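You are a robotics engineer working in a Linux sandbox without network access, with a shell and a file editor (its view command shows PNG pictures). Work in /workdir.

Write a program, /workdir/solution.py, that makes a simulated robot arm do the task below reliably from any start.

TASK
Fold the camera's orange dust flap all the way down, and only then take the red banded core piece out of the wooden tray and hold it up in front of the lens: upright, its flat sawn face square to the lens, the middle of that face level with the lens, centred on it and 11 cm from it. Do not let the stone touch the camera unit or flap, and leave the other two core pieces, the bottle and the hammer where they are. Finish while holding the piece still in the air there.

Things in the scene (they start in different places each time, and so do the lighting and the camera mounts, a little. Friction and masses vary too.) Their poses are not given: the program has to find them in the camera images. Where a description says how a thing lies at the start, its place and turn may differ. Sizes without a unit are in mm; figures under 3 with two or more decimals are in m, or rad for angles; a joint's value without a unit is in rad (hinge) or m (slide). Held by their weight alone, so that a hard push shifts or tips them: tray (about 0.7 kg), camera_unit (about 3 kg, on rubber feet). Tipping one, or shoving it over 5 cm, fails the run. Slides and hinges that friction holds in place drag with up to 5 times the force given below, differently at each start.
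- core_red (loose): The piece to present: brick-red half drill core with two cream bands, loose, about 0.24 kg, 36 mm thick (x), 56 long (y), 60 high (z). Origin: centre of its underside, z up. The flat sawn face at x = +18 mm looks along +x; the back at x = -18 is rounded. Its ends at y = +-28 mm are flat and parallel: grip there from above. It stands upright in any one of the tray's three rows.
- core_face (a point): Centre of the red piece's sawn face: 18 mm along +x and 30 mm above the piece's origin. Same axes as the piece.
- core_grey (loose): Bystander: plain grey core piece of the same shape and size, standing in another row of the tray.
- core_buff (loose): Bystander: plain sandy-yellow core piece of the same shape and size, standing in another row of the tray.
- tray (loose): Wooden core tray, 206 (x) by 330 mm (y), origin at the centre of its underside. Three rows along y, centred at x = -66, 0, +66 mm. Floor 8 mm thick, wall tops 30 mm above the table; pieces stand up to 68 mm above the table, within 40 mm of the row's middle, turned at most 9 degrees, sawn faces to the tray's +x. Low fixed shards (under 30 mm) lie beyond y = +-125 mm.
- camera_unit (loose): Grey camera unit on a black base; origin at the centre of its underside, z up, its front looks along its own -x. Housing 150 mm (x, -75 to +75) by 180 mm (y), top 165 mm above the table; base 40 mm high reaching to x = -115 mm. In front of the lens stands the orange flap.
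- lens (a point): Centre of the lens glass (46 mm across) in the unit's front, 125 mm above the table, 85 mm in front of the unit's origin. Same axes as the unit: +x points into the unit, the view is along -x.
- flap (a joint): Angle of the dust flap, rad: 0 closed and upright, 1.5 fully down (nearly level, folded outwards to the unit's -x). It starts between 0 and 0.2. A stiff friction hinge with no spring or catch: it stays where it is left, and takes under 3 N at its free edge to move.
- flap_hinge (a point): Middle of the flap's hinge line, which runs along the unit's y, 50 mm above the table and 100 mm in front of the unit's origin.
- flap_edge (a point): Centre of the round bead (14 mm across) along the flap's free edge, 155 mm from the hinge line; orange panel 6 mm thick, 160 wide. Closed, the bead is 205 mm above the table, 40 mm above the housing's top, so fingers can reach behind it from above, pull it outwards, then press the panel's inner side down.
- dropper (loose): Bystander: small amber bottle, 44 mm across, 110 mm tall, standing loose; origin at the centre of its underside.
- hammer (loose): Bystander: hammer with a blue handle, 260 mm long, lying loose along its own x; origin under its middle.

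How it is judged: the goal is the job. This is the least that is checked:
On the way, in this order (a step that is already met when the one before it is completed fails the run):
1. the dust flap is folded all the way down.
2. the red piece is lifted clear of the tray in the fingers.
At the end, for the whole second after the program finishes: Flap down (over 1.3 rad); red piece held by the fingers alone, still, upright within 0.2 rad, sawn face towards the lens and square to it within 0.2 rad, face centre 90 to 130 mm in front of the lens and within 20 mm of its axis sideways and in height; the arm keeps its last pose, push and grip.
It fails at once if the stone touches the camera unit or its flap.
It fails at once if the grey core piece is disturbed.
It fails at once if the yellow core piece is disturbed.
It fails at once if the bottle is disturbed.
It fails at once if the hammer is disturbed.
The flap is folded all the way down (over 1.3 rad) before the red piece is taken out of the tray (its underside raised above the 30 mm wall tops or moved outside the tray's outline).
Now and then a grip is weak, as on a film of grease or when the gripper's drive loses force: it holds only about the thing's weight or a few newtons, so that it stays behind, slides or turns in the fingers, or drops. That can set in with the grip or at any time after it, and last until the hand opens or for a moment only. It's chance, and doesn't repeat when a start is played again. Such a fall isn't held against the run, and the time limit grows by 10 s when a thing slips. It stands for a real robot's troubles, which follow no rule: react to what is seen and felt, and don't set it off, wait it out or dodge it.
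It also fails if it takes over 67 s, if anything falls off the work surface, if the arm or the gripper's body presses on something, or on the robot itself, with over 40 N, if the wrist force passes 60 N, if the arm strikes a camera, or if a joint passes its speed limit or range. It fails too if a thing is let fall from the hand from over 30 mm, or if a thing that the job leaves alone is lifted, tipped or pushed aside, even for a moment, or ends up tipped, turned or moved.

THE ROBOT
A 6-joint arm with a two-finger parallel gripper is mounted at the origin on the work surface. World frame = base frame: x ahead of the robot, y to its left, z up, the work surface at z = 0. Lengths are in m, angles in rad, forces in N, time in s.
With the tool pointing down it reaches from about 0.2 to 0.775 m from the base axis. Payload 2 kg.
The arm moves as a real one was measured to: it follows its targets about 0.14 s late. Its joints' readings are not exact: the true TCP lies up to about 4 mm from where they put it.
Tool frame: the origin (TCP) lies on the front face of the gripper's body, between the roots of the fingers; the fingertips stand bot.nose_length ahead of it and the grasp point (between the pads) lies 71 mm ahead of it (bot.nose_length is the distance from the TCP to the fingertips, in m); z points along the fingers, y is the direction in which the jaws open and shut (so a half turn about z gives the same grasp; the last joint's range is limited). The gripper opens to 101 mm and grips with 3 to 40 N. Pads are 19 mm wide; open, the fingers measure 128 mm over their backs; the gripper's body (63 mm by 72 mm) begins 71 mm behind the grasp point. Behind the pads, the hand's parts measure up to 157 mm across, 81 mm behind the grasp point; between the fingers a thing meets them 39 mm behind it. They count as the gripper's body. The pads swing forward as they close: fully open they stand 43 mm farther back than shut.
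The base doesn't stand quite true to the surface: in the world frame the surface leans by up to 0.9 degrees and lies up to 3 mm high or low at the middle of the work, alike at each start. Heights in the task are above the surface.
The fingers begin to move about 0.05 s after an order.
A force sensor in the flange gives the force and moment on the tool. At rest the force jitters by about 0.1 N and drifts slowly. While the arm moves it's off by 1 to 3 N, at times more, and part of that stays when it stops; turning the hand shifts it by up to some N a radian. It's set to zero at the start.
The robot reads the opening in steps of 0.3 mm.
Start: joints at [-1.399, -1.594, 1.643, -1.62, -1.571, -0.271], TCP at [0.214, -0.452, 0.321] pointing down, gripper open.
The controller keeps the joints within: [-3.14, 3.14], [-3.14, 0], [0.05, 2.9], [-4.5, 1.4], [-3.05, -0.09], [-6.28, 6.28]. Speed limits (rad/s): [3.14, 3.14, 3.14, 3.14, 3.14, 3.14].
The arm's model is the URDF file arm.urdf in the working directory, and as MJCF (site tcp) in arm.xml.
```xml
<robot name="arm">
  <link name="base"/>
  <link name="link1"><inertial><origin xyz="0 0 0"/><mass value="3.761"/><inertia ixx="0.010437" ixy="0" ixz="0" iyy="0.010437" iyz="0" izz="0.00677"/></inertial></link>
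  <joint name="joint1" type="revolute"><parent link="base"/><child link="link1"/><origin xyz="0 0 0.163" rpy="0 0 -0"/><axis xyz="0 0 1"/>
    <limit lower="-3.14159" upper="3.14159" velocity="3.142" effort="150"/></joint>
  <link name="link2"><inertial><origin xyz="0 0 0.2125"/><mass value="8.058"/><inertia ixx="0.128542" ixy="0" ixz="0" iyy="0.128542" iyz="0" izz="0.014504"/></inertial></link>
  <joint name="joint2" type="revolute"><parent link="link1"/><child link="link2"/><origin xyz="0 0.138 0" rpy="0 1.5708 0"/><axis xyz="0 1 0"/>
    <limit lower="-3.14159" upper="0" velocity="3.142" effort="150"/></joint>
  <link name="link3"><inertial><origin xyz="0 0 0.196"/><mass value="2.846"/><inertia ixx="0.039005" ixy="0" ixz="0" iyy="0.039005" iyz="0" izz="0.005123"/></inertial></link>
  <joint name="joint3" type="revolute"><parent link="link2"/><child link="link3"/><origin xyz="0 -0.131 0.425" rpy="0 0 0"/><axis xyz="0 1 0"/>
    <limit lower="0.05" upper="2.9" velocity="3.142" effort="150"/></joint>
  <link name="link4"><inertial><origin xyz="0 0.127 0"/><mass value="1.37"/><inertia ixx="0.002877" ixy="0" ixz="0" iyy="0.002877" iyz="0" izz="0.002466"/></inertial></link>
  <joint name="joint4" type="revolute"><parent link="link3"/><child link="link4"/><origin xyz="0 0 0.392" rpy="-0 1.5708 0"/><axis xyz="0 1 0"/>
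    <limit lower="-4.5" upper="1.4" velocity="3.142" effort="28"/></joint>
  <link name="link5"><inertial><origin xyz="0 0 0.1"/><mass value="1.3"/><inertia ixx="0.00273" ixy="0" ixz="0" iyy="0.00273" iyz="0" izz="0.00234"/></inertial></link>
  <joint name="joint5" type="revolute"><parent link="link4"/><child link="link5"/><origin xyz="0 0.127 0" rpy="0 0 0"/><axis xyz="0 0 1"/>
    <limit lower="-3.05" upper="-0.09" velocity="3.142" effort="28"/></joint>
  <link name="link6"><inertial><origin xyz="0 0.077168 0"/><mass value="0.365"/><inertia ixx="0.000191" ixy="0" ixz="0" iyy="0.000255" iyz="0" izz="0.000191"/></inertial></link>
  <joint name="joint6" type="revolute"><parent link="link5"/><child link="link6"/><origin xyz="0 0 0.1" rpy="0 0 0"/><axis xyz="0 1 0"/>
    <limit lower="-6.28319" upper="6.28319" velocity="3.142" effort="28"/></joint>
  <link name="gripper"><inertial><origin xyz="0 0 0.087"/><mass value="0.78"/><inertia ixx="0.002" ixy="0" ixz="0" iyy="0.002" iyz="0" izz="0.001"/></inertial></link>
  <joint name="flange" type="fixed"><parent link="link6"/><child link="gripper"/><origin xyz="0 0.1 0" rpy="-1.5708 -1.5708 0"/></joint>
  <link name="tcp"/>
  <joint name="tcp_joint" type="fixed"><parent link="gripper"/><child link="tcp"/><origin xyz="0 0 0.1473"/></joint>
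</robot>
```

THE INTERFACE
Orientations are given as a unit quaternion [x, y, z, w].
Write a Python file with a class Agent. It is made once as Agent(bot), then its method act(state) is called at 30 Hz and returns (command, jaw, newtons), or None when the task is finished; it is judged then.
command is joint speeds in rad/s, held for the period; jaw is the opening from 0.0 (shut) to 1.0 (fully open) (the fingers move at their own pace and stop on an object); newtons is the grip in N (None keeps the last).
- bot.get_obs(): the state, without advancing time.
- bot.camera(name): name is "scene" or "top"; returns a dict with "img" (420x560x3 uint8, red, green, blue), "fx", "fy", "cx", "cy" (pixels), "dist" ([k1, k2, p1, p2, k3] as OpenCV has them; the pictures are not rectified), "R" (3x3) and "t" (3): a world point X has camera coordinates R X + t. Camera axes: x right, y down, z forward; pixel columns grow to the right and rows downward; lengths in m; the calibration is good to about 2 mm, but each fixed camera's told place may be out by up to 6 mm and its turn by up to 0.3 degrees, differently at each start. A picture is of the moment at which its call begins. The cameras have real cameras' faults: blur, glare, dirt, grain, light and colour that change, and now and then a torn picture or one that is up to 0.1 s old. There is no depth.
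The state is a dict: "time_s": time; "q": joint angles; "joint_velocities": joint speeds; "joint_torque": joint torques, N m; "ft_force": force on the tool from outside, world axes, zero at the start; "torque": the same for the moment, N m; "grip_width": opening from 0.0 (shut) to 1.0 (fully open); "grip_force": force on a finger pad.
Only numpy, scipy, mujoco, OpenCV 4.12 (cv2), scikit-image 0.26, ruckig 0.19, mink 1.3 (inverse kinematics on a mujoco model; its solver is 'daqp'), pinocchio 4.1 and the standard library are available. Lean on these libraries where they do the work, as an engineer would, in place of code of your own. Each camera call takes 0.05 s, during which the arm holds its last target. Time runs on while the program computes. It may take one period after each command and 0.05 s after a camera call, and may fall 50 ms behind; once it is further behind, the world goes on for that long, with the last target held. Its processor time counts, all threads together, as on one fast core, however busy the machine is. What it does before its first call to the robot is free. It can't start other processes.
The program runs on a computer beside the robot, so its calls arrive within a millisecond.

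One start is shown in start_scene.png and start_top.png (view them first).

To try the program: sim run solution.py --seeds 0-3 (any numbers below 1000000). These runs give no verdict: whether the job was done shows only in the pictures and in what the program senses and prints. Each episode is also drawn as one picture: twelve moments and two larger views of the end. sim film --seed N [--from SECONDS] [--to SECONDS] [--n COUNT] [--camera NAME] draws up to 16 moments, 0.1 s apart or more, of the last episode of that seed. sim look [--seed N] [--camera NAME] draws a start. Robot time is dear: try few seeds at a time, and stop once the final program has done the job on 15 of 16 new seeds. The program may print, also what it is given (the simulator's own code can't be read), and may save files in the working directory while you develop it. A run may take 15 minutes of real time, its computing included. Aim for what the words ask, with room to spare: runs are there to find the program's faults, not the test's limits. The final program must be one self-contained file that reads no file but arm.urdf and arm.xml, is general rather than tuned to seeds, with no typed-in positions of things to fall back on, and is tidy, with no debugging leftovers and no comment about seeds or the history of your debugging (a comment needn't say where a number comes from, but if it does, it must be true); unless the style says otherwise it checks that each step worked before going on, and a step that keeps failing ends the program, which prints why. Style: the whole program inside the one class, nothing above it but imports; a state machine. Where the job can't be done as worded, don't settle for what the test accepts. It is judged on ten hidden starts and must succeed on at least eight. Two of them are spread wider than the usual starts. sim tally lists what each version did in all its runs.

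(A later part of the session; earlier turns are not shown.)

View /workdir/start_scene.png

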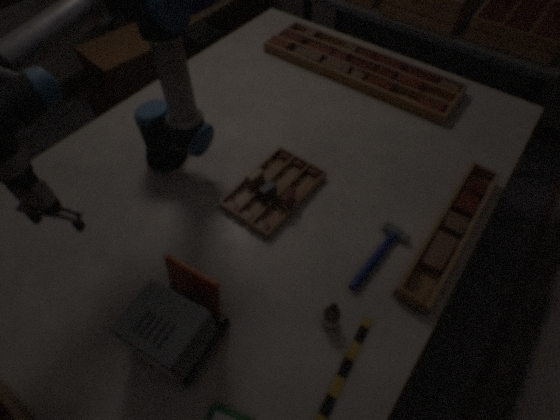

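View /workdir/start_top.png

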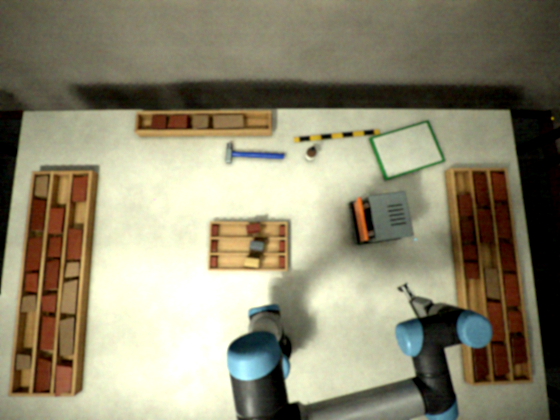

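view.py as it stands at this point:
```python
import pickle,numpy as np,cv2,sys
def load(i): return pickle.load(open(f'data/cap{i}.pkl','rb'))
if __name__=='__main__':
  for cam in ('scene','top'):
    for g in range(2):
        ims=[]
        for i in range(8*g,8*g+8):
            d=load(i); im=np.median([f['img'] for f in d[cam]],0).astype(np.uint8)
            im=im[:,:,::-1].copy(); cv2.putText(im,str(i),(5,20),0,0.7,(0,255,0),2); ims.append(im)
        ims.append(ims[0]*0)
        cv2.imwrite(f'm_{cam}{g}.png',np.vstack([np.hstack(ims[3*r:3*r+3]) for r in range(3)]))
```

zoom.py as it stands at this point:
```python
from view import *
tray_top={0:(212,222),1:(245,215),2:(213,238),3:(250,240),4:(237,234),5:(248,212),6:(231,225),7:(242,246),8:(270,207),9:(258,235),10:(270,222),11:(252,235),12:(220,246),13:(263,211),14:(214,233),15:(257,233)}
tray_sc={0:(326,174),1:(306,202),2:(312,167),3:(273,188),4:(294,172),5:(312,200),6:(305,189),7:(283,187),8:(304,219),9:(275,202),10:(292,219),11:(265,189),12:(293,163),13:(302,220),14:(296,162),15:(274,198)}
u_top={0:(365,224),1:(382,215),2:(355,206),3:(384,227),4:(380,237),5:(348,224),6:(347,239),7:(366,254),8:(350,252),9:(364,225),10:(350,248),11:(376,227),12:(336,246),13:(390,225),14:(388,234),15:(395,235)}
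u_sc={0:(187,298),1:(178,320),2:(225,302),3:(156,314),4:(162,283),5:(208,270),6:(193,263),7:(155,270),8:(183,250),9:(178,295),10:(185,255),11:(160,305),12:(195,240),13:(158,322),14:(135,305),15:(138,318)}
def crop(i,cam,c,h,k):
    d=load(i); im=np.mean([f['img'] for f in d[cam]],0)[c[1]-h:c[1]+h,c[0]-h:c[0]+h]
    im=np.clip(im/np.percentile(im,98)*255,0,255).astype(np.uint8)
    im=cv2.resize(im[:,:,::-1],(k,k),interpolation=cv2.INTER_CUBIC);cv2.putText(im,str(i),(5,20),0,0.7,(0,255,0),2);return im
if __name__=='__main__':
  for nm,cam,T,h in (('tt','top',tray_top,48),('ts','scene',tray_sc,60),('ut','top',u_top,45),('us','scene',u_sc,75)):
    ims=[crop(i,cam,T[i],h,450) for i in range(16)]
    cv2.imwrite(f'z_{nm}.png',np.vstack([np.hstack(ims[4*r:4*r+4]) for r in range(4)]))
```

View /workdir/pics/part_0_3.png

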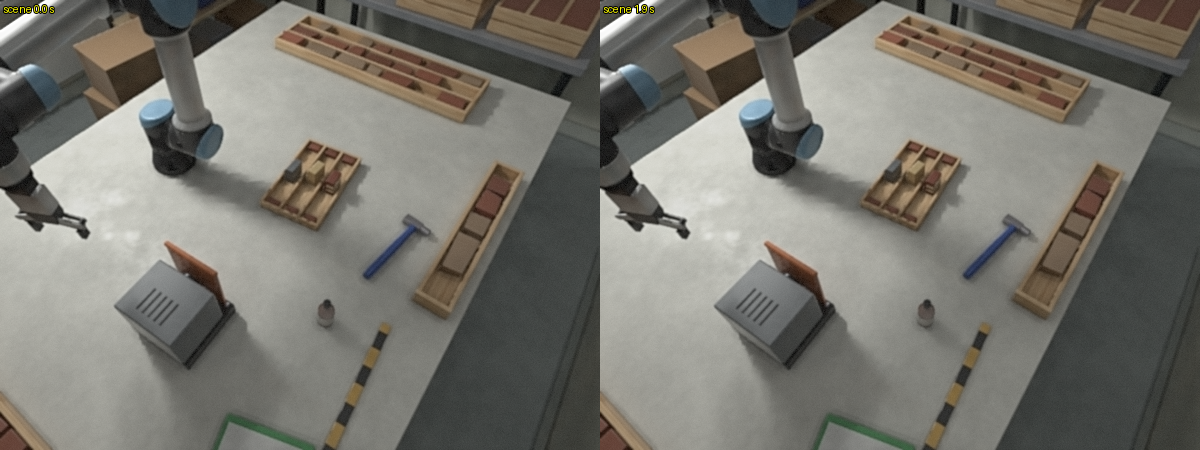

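```bash
cd /workdir; cat > rect.py <<'E'
from view import *
from zoom import *
def proj(c,P):
    X=P@c['R'].T+c['t']; xy=X[...,:2]/X[...,2:]; r2=(xy**2).sum(-1,keepdims=True); k=c['dist']
    return xy*(1+r2*(k[0]+r2*(k[1]+r2*k[4])))*[c['fx'],c['fy']]+[c['cx'],c['cy']]
def back(c,uv,z):
    K=np.array([[c['fx'],0,c['cx']],[0,c['fy'],c['cy']],[0,0,1]])
    p=cv2.undistortPoints(np.array(uv,float).reshape(-1,1,2),K,c['dist']).reshape(-1,2)
    d=np.c_[p,np.ones(len(p))]@c['R']; o=-c['R'].T@c['t']
    return o+d*((z-o[2])/d[:,2:])
if __name__=='__main__':
    def uv(i,T,h,pts):
        p=np.array(pts,float)-[450*(i%4),450*(i//4)]
        return (p+.5)*2*h/450-.5+np.array(T[i])-h
    def local(P,corners):
        o=corners.mean(0); ex=(corners[1]+corners[2]-corners[0]-corners[3]); ex/=np.linalg.norm(ex); ey=np.cross([0,0,1],ex)
        return np.round(1000*np.c_[(P-o)@ex,(P-o)@ey],1),o,np.degrees(np.arctan2(ex[1],ex[0]))
    c=load(6)['top'][0]
    C=back(c,uv(6,u_top,45,[(1073,560),(1261,571),(1254,802),(1060,795)]),.165)
    print(local(C,C)); print(local(back(c,uv(6,u_top,45,[(1153,632),(1231,636),(1148,727),(1228,731)]),.165),C)[0])
    print(local(back(c,uv(6,u_top,45,[(1005,553),(1000,785)]),.203),C)[0])
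    c=load(4)['top'][0]
    C=back(c,uv(4,u_top,45,[(165,561),(352,557),(371,785),(178,790)]),.165)
    print(local(C,C)); print(local(back(c,uv(4,u_top,45,[(255,627),(332,625),(260,722),(339,720)]),.165),C)[0])
    print(local(back(c,uv(4,u_top,45,[(77,577),(85,796)]),.04),C)[0])
    c=load(6)['scene'][0]
    C=back(c,uv(6,u_sc,75,[(1092,566),(965,680),(1105,805),(1232,680)]),.165)
    print(local(C,C))
    for z in (0,.02,.04): print(z,local(back(c,uv(6,u_sc,75,[(1281,712),(1150,868),(1135,858),(1250,735)]),z),C)[0])
    c=load(15)['top'][0]
    C=back(c,uv(15,tray_top,48,[(1390,1684),(1402,1467),(1757,1480),(1752,1696)]),.03)
    print(local(C,C))
    print(local(back(c,uv(15,tray_top,48,[(1404,1627),(1432,1675),(1706,1683),(1738,1635),(1466,1630),(1532,1672)]),.025),C)[0])
E
python rect.py; sim film --seed 3 --n 1 --camera top;  python -c "
import cv2
im=cv2.imread('pics/part_0_3.png');print(im.shape)"; ls pics
```

```text
(array([[-70.7,  90.3],
       [ 76.4,  88.8],
       [ 71.3, -88.8],
       [-76.9, -90.3]]), array([ 0.46782416, -0.31582093,  0.165     ]), np.float64(-91.98979535282174))
[[ -7.6  37.1]
 [ 53.1  36.9]
 [-10.6 -35.9]
 [ 51.1 -36.1]]
[[-129.2   87.4]
 [-128.2  -84.5]]
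(array([[-74.1,  88.8],
       [ 74.3,  88.8],
       [ 74.9, -88.8],
       [-75.1, -88.8]]), array([ 0.46425986, -0.42426703,  0.165     ]), np.float64(-87.40439350375246))
[[ -6.7  35.3]
 [ 54.1  35.5]
 [ -8.  -38.4]
 [ 53.8 -38.4]]
[[-114.7   92.4]
 [-117.9  -95.6]]
(array([[-74.2, -88.9],
       [ 72. , -86.9],
       [ 72.6,  86.9],
       [-70.4,  88.9]]), array([ 0.47220822, -0.31289912,  0.165     ]), np.float64(-94.15093968291237))
0 [[-125.2   77.2]
 [  65.5   88.9]
 [  67.7   71.5]
 [ -87.9   70.1]]
0.02 [[-119.    84.9]
 [  67.9   96.4]
 [  70.1   79.4]
 [ -82.5   78. ]]
0.04 [[-112.9   92.6]
 [  70.3  103.9]
 [  72.4   87.2]
 [ -77.1   85.9]]
(array([[ -99.1,  165.8],
       [ 102.4,  166.7],
       [  98.5, -166.7],
       [-101.7, -165.8]]), array([0.47676442, 0.09905841, 0.03      ]), np.float64(-0.45345548020983384))
[[ -46.7  157.1]
 [ -89.9  128.7]
 [ -90.9 -123.5]
 [ -46.3 -152. ]
 [ -48.    99.6]
 [ -84.9   36.9]]
picture: /workdir/pics/part_1_3.png
(450, 1200, 3)
look_1.png
part_0_3.png
part_1_3.png
```

```bash
cd /workdir; cat > vis.py <<'E'
import cv2, numpy as np
from scipy.spatial.transform import Rotation
cv2.setNumThreads(1)
class V:
    SURFACE=np.array([0.,0.,0.])
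    WORK=(0.10,0.86,-0.70,0.70)
    PROFILE=np.array([(18,0),(18,60),(-2,60),(-18,45),(-18,15),(-2,0)])/1000
    U=dict(bx0=-.115,bx1=.078,by=.095,bz=.04,v0=-.008,v1=.053,vp=.018,vw=.0025,fy=.08,by2=.083,hx=.075,hy=.09)
    T=dict(w=.008,s0=.128,s1=.153,sx=.021,sz=.026,dw=.004)
    BLUR={'scene':1.0,'top':1.0}
    def surface(s,x,y): return s.SURFACE@[1,x,y]
    def frame(s,x,y,yaw,z=0.):
        T=np.eye(4); n=np.array([-s.SURFACE[1],-s.SURFACE[2],1.])
        T[:3,:3]=(Rotation.from_rotvec(np.cross([0,0,1],n))*Rotation.from_rotvec([0,0,yaw])).as_matrix()
        T[:3,3]=x,y,s.surface(x,y)+z
        return T
    @staticmethod
    def apply(T,P): return np.asarray(P)@T[:3,:3].T+T[:3,3]
    @staticmethod
    def project(c,P):
        X=P@c['R'].T+c['t']; xy=X[...,:2]/X[...,2:]; r2=(xy**2).sum(-1,keepdims=True); k=c['dist']
        return xy*(1+r2*(k[0]+r2*(k[1]+r2*k[4])))*[c['fx'],c['fy']]+[c['cx'],c['cy']]
    def grid(s,z,step,box=None):
        x0,x1,y0,y1=box or s.WORK
        X,Y=np.meshgrid(np.arange(x0,x1,step),np.arange(y0,y1,step),indexing='ij')
        return np.stack([X,Y,s.SURFACE[0]+s.SURFACE[1]*X+s.SURFACE[2]*Y+z],-1)
    def sample(s,v,img,P):
        return cv2.remap(img,s.project(v,P).astype(np.float32),None,cv2.INTER_LINEAR,borderMode=cv2.BORDER_REPLICATE)
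    def make_view(s,name,shots):
        st=np.array([f['img'] for f in shots],np.float32)
        small=st[:,::4,::4].sum(-1); small/=small.mean((1,2),keepdims=True)
        off=np.abs(small-np.median(small,0)).mean((1,2))
        img=st[off<=1.3*np.median(off)].mean(0)
        v=dict(shots[0],name=name); v['eye']=-v['R'].T@v['t']
        table=s.sample(v,img,s.grid(0,.02)).reshape(-1,3)
        table=table[np.argsort(table.sum(1))][len(table)//4:]
        unsat=table[table.max(1)<245]
        tint=np.median(unsat/unsat.mean(1,keepdims=True),0) if len(unsat)>50 else 1.
        img=(img/(tint*np.median(table))).astype(np.float32)
        v['img']=img
        r,g,b=cv2.split(cv2.GaussianBlur(img,(0,0),.7)); lum=(r+g+b)/3
        v.update(grey=lum,warm=(r-b)/(lum+.1),red=(r-2*g+b)/(lum+.1))
        return v
    # ---- shapes
    @staticmethod
    def prism(profile,y0,y1):
        """faces of an (x,z) outline (counter-clockwise) drawn along y"""
        a=np.insert(np.asarray(profile,float),1,y0,axis=1); b=a.copy(); b[:,1]=y1
        n=len(a)
        return [np.array([a[i],b[i],b[(i+1)%n],a[(i+1)%n]]) for i in range(n)]+[a,b[::-1]]
    def box(s,x0,x1,y0,y1,z0,z1):
        return s.prism([(x1,z0),(x1,z1),(x0,z1),(x0,z0)],y0,y1)
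    @staticmethod
    def mesh(faces):
        """faces: list of (label, polygon)"""
        n=8
        return np.array([l for l,_ in faces]),np.array([np.vstack([p,np.repeat(p[-1:],n-len(p),0)]) for _,p in faces])
    def unit_meshes(s):
        U=s.U
        body=[(1,f) for f in s.box(U['bx0'],U['bx1'],-U['by'],U['by'],0.005,U['bz'])]
        house=[(2+i,f) for i,f in enumerate(s.box(-U['hx'],U['hx'],-U['hy'],U['hy'],U['bz'],.165))]
        house+=[(8,s.box(U['v0'],U['v1'],k*U['vp']-U['vw'],k*U['vp']+U['vw'],.16,.166)[1]) for k in range(-2,3)]
        a=np.arange(6)*np.pi/3
        flap=[(9+(i==2),f) for i,f in enumerate(s.box(-.003,.003,-U['fy'],U['fy'],0.005,.155))]
        flap+=[(11,f) for f in s.prism(np.c_[.0075*np.cos(a),.155+.0075*np.sin(a)],-U['by2'],U['by2'])]
        return s.mesh(body),s.mesh(house),s.mesh(flap)
    def tray_meshes(s):
        T=s.T;w=T['w']
        walls=[s.box(x-T['dw'],x+T['dw'],-.165+w,.165-w,.008,.03) for x in(-.033,.033)]
        walls+=[s.box(x-w/2,x+w/2,-.165,.165,0,.03) for x in(-.103+w/2,.103-w/2)]
        walls+=[s.box(-.103,.103,y-w/2,y+w/2,0,.03) for y in(-.165+w/2,.165-w/2)]
        outer=s.box(-.103,.103,-.165,.165,0,.03)
        low=[(1,s.box(-.103,.103,-.165,.165,0,.008)[1])]
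        low+=[(2+i//4,w_[i]) for w_ in walls for i in(0,2,4,5)]
        for x in(-.066,0,.066):
            for y0,y1 in((T['s0'],T['s1']),(-T['s1'],-T['s0'])):
                low+=[(4+(i==1),f) for i,f in enumerate(s.box(x-T['sx'],x+T['sx'],y0,y1,.008,T['sz']))]
        rim=[(6+i//4,outer[i]) for i in(0,2,4,5)]+[(8,w_[1]) for w_ in walls]
        return s.mesh(low),s.mesh(rim)
    def piece_mesh(s,first):
        return s.mesh([(first+i,f) for i,f in enumerate(s.prism(s.PROFILE,-.028,.028))])
    def flap_frame(s,unit,angle):
        T=np.eye(4);T[:3,:3]=Rotation.from_rotvec([0,-angle,0]).as_matrix();T[:3,3]=-.1,0,.05
        return unit@T
    def unit_parts(s,p,v):
        T=s.frame(*p[:3]); base,house,flap=s.um
        parts=[(house,T),(flap,s.flap_frame(T,p[3]))]
        if (v['eye']-T[:3,3])@T[:3,0]>-.075: parts.reverse()
        return [(base,T)]+parts
    def tray_parts(s,p,v):
        T=s.frame(*p[:3]); return [(m,T) for m in s.tm]
    # ---- fit
    def draw(s,v,parts,shift,win,S=4):
        u0,v0,w,h=win; lab=np.zeros((h*S,w*S),np.uint8)
        for (labels,polys),T in parts:
            P=s.apply(T,polys)+shift
            n=np.cross(P[:,1]-P[:,0],P[:,2]-P[:,1])
            front=np.einsum('ij,ij->i',n,v['eye']-P[:,0])>0
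            uv=np.rint(((s.project(v,P[front])-[u0,v0]+.5)*S-.5)*16).astype(np.int32)
            for l,p in zip(labels[front],uv): cv2.fillConvexPoly(lab,p,int(l),cv2.LINE_8,4)
        return lab
    def window(s,v,parts,shift,pad):
        uv=np.vstack([s.project(v,s.apply(T,m[1]).reshape(-1,3)+shift) for m,T in parts])
        lo=np.clip(uv.min(0)-pad,0,[550,410]).astype(int); hi=np.clip(uv.max(0)+pad,lo+8,[560,420]).astype(int)
        return (*lo,*(hi-lo))
    @staticmethod
    def highpass(a): return a-cv2.blur(a,(11,11)).reshape(a.shape)
    def explain(s,v,parts,shift,win,wt=None):
        u0,v0,w,h=win; lab=s.draw(v,parts,shift,win); K=int(max(m[0].max() for m,_ in parts))+1
        cell=(np.arange(h*4)[:,None]//4*w+np.arange(w*4)//4)*K
        cover=(np.bincount((cell+lab).ravel(),minlength=h*w*K).reshape(h,w,K)/16).astype(np.float32)
        A=s.highpass(cv2.GaussianBlur(cover,(0,0),s.BLUR[v['name']])).reshape(-1,K)[:,1:]
        b=s.highpass(v['img'][v0:v0+h,u0:u0+w]).reshape(-1,3)
        Aw=A if wt is None else A*wt[:,None]
        col=np.linalg.solve(Aw.T@A+.02*np.eye(K-1),Aw.T@b).astype(np.float32)
        return np.vstack([np.zeros((1,3),np.float32),col]),b-A@col,b
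    def shade(s,v,parts,shift,win,col):
        lut=np.zeros((256,1,3),np.float32);lut[:len(col),0]=col
        lab=s.draw(v,parts,shift,win)
        im=cv2.resize(cv2.LUT(cv2.merge([lab]*3),lut),tuple(map(int,win[2:])),interpolation=cv2.INTER_AREA)
        return s.highpass(cv2.GaussianBlur(im,(0,0),s.BLUR[v['name']])).reshape(-1,3)
    def fit(s,views,model,p,steps,skew=None,focus=None,iters=8,pad=7,prior=None):
        free=skew is None
        x=np.r_[p,np.zeros(2) if free else skew]; n=len(p); steps=np.r_[steps,[.002,.002] if free else []]
        sh=lambda v,x:np.r_[x[n:],0]*(1 if v['name']=='top' else -1)
        wins=[s.window(v,(focus or model)(p,v),sh(v,x),pad) for v in views]; wts=[None]*len(views)
        for it in range(iters):
            H=np.eye(len(steps))*1e-3;g=np.zeros(len(steps));q=[]
            for k,(v,win) in enumerate(zip(views,wins)):
                col,r,b=s.explain(v,model(x[:n],v),sh(v,x),win,wts[k])
                e=(r**2).sum(1); var=e.mean(); wts[k]=1/(1+e/(4*var)); q.append(1-e.sum()/(b**2).sum())
                J=[]
                for i,h in enumerate(steps):
                    y=x.copy();y[i]+=h
                    J.append((s.shade(v,model(y[:n],v),sh(v,y),win,col)-(b-r)).ravel())
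                J=np.array(J);Jw=J*np.repeat(wts[k],3)/var
                H+=Jw@J.T;g+=Jw@r.ravel()
            d=np.clip(1.4*np.linalg.solve(H,g),-3,3); x[:len(steps)]+=d*steps
            if np.abs(d).max()<.12:break
        return x[:n],x[n:],np.array(q),it
    def match(s,views,layers,yaws,step,size):
        """layers: (feature, height, fn(x,y)->template, method)"""
        a=np.arange(-size,size+1)*step; X,Y=np.meshgrid(a,a,indexing='ij')
        maps=[[cv2.copyMakeBorder(s.sample(v,f(v),s.grid(z,step)),size,size,size,size,cv2.BORDER_REPLICATE) for v in views] for f,z,_,_ in layers]
    def find_tray(s,views):
        step=.008;G=s.grid(.02,step); a=np.arange(-29,30)*step; X,Y=np.meshgrid(a,a,indexing='ij')
        warm=sum(np.clip(s.sample(v,v['warm'],G),0,.3) for v in views)/.6
        best=(-1,)
        for yaw in np.radians(np.arange(-90,90,4)):
            d=np.maximum(abs(X*np.cos(yaw)+Y*np.sin(yaw))-.103,abs(Y*np.cos(yaw)-X*np.sin(yaw))-.165)
            ring=(d>0)&(d<.03); k=(d<0)/(d<0).sum()-ring/ring.sum()
            sc=cv2.filter2D(warm,-1,k.astype(np.float32)); i=np.unravel_index(sc.argmax(),sc.shape)
            if sc[i]>best[0]: best=(sc[i],np.r_[G[i][:2],yaw])
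        return best[0],*s.fit(views,s.tray_parts,best[1],[.002,.002,.015])
    def find_unit(s,views):
        step=.004;G=s.grid(.165,step); a=np.arange(-14,15)*step; X,Y=np.meshgrid(a,a,indexing='ij')
        tops=[cv2.copyMakeBorder(s.sample(v,v['grey'],G),14,14,14,14,cv2.BORDER_REPLICATE) for v in views]
        bead=np.minimum(*[cv2.dilate(np.clip(s.sample(v,v['red'],s.grid(.2,step)),0,.3),np.ones((7,7))) for v in views])/.3
        best=(-9,)
        for yaw in np.radians(np.arange(0,180,7.5)):
            ex=np.array([np.cos(yaw),np.sin(yaw)]);ey=np.array([-ex[1],ex[0]])
            x,y=X*ex[0]+Y*ex[1],X*ey[0]+Y*ey[1]
            k=-((abs(x)<.03)*(abs(y)<.045)*(1+np.cos(2*np.pi*y/.018))).astype(np.float32)
            sc=sum(cv2.dilate(cv2.matchTemplate(t,k,cv2.TM_CCOEFF_NORMED),np.ones((3,3))) for t in tops)/2
            for i in np.argsort(-sc.ravel())[:40]:
                c=G.reshape(-1,3)[i,:2]
                for sign in(1,-1):
                    o=c-sign*.0225*ex
                    pts=(o-sign*.115*ex+np.outer(np.linspace(-.06,.06,5),ey)-G[0,0,:2])/step
                    ij=np.clip(np.rint(pts).astype(int),0,np.array(bead.shape)-1)
                    t=sc.flat[i]+.5*bead[ij[:,0],ij[:,1]].mean()
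                    if t>best[0]:best=(t,np.r_[o,yaw-(sign>0)*0-np.pi*(sign<0),.1])
        return best[0],*s.fit(views,s.unit_parts,best[1],[.002,.002,.02,.02])
def overlay(s,v,parts,shift,k=450,pad=8,win=None):
    win=win or s.window(v,parts,shift,pad);u0,v0,w,h=win; m=max(w,h); win=(min(u0,560-m),min(v0,420-m),m,m);u0,v0,w,h=win
    im=v['img'][v0:v0+h,u0:u0+w]; im=np.clip(im/np.percentile(im,98),0,1)**.8*255
    im=cv2.resize(im[:,:,::-1],(k,k),interpolation=cv2.INTER_CUBIC).clip(0,255).astype(np.uint8)
    lab=cv2.resize(s.draw(v,parts,shift,win,S=12),(k,k),interpolation=cv2.INTER_NEAREST)
    e=(lab!=np.roll(lab,1,0))|(lab!=np.roll(lab,1,1)); im[e]=(im[e]*.4+np.array([0,255,0])*.6); return im
def sheet(ims,name,n=4):
    ims=ims+[ims[0]*0]*(-len(ims)%n)
    cv2.imwrite(name,np.vstack([np.hstack(ims[i:i+n]) for i in range(0,len(ims),n)]))
if __name__=='__main__':
    from view import load; import time,pickle
    np.set_printoptions(precision=3,suppress=True,linewidth=200)
    s=V();s.um=s.unit_meshes();s.tm=s.tray_meshes();A=[];B=[];res=[]
    for i in range(16):
        d=load(i);t0=time.process_time();vs=[s.make_view(c,d[c]) for c in('scene','top')];t1=time.process_time()
        t=s.find_tray(vs);t2=time.process_time();u=s.find_unit(vs);t3=time.process_time()
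        print(i,'T %.2f'%t[0],*t[1:],'U %.2f'%u[0],*u[1:],np.diff([t0,t1,t2,t3]));res.append((t,u))
        for v,sg in zip(vs,(-1,1)):
            A.append(overlay(s,v,s.tray_parts(t[1],v),sg*np.r_[t[2],0],300));B.append(overlay(s,v,s.unit_parts(u[1],v),sg*np.r_[u[2],0],300))
    sheet(A,'a.png',6);sheet(B,'b.png',6);pickle.dump(res,open('res.pkl','wb'))
E
export OMP_NUM_THREADS=1 OPENBLAS_NUM_THREADS=1; python vis.py
```

View /workdir/b.png

```text
0 T 0.71 [0.557 0.29  0.031] [-0.002  0.004] [0.363 0.337] 7 U 1.18 [ 0.526 -0.375 -1.309  0.097] [-0.001  0.002] [0.373 0.81 ] 4 [0.041 0.118 0.165]
1 T 0.70 [0.573 0.125 0.024] [ 0.004 -0.001] [0.449 0.436] 7 U 0.93 [ 0.554 -0.456 -1.837  0.163] [0.    0.001] [0.135 0.621] 5 [0.03  0.121 0.184]
2 T 0.73 [0.466 0.288 0.186] [ 0.002 -0.002] [0.472 0.315] 6 U 1.08 [ 0.597 -0.332 -1.804  0.13 ] [ 0.002 -0.002] [0.512 0.63 ] 7 [0.019 0.109 0.209]
3 T 0.71 [ 0.462  0.101 -0.233] [0.004 0.001] [0.307 0.536] 6 U 1.14 [ 0.498 -0.465 -1.688  0.102] [0.001 0.   ] [0.276 0.619] 3 [0.021 0.119 0.156]
4 T 0.70 [0.472 0.188 0.116] [0.002 0.006] [0.337 0.41 ] 7 U 0.87 [ 0.462 -0.423 -1.526  0.032] [ 0.002 -0.003] [0.48  0.762] 4 [0.017 0.117 0.165]
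5 T 0.70 [ 0.59   0.117 -0.112] [ 0.005 -0.002] [0.4   0.388] 7 U 0.89 [ 0.533 -0.324 -1.79   0.123] [-0.001 -0.001] [0.159 0.759] 7 [0.018 0.131 0.206]
6 T 0.72 [0.533 0.183 0.093] [-0.001 -0.001] [0.478 0.453] 2 U 1.08 [ 0.472 -0.298 -1.601  0.096] [-0.004 -0.001] [0.125 0.283] 7 [0.017 0.073 0.195]
7 T 0.61 [ 0.448  0.117 -0.189] [-0.     0.009] [0.298 0.281] 7 U 0.82 [ 0.431 -0.405 -1.463  0.147] [0.009 0.   ] [0.384 0.226] 7 [0.016 0.129 0.204]
8 T 0.71 [0.605 0.049 0.149] [ 0.    -0.003] [0.28  0.478] 2 U 1.06 [ 0.408 -0.294 -1.713  0.166] [ 0.003 -0.002] [0.213 0.721] 4 [0.018 0.075 0.165]
9 T 0.66 [ 0.496  0.083 -0.24 ] [0.001 0.003] [0.315 0.299] 4 U 1.23 [ 0.52  -0.375 -1.427  0.152] [0.004 0.003] [0.47  0.448] 7 [0.018 0.099 0.203]
10 T 0.64 [0.548 0.041 0.225] [0.005 0.004] [0.334 0.333] 7 U 0.81 [ 0.414 -0.305 -1.85   0.042] [0.001 0.001] [0.408 0.618] 7 [0.014 0.125 0.198]
11 T 0.74 [ 0.454  0.095 -0.042] [-0.001 -0.002] [0.487 0.324] 2 U 0.93 [ 0.497 -0.442 -1.772  0.102] [-0.    -0.004] [0.538 0.735] 5 [0.016 0.076 0.184]
12 T 0.73 [0.438 0.233 0.196] [0.001 0.004] [0.402 0.319] 4 U 1.04 [ 0.435 -0.261 -1.751  0.083] [-0.002 -0.001] [0.183 0.79 ] 7 [0.016 0.091 0.196]
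13 T 0.76 [0.585 0.065 0.202] [0.008 0.002] [0.417 0.4  ] 7 U 1.13 [ 0.509 -0.48  -1.698  0.13 ] [ 0.002 -0.001] [0.18  0.517] 3 [0.016 0.127 0.15 ]
14 T 0.74 [ 0.465  0.258 -0.011] [ 0.002 -0.001] [0.365 0.571] 7 U 1.27 [ 0.471 -0.48  -1.373  0.142] [ 0.002 -0.   ] [0.438 0.664] 4 [0.016 0.116 0.171]
15 T 0.75 [ 0.481  0.1   -0.02 ] [ 0.003 -0.   ] [0.314 0.435] 6 U 1.21 [ 0.463 -0.489 -1.825  0.126] [ 0.002 -0.001] [0.116 0.792] 2 [0.016 0.114 0.139]
```

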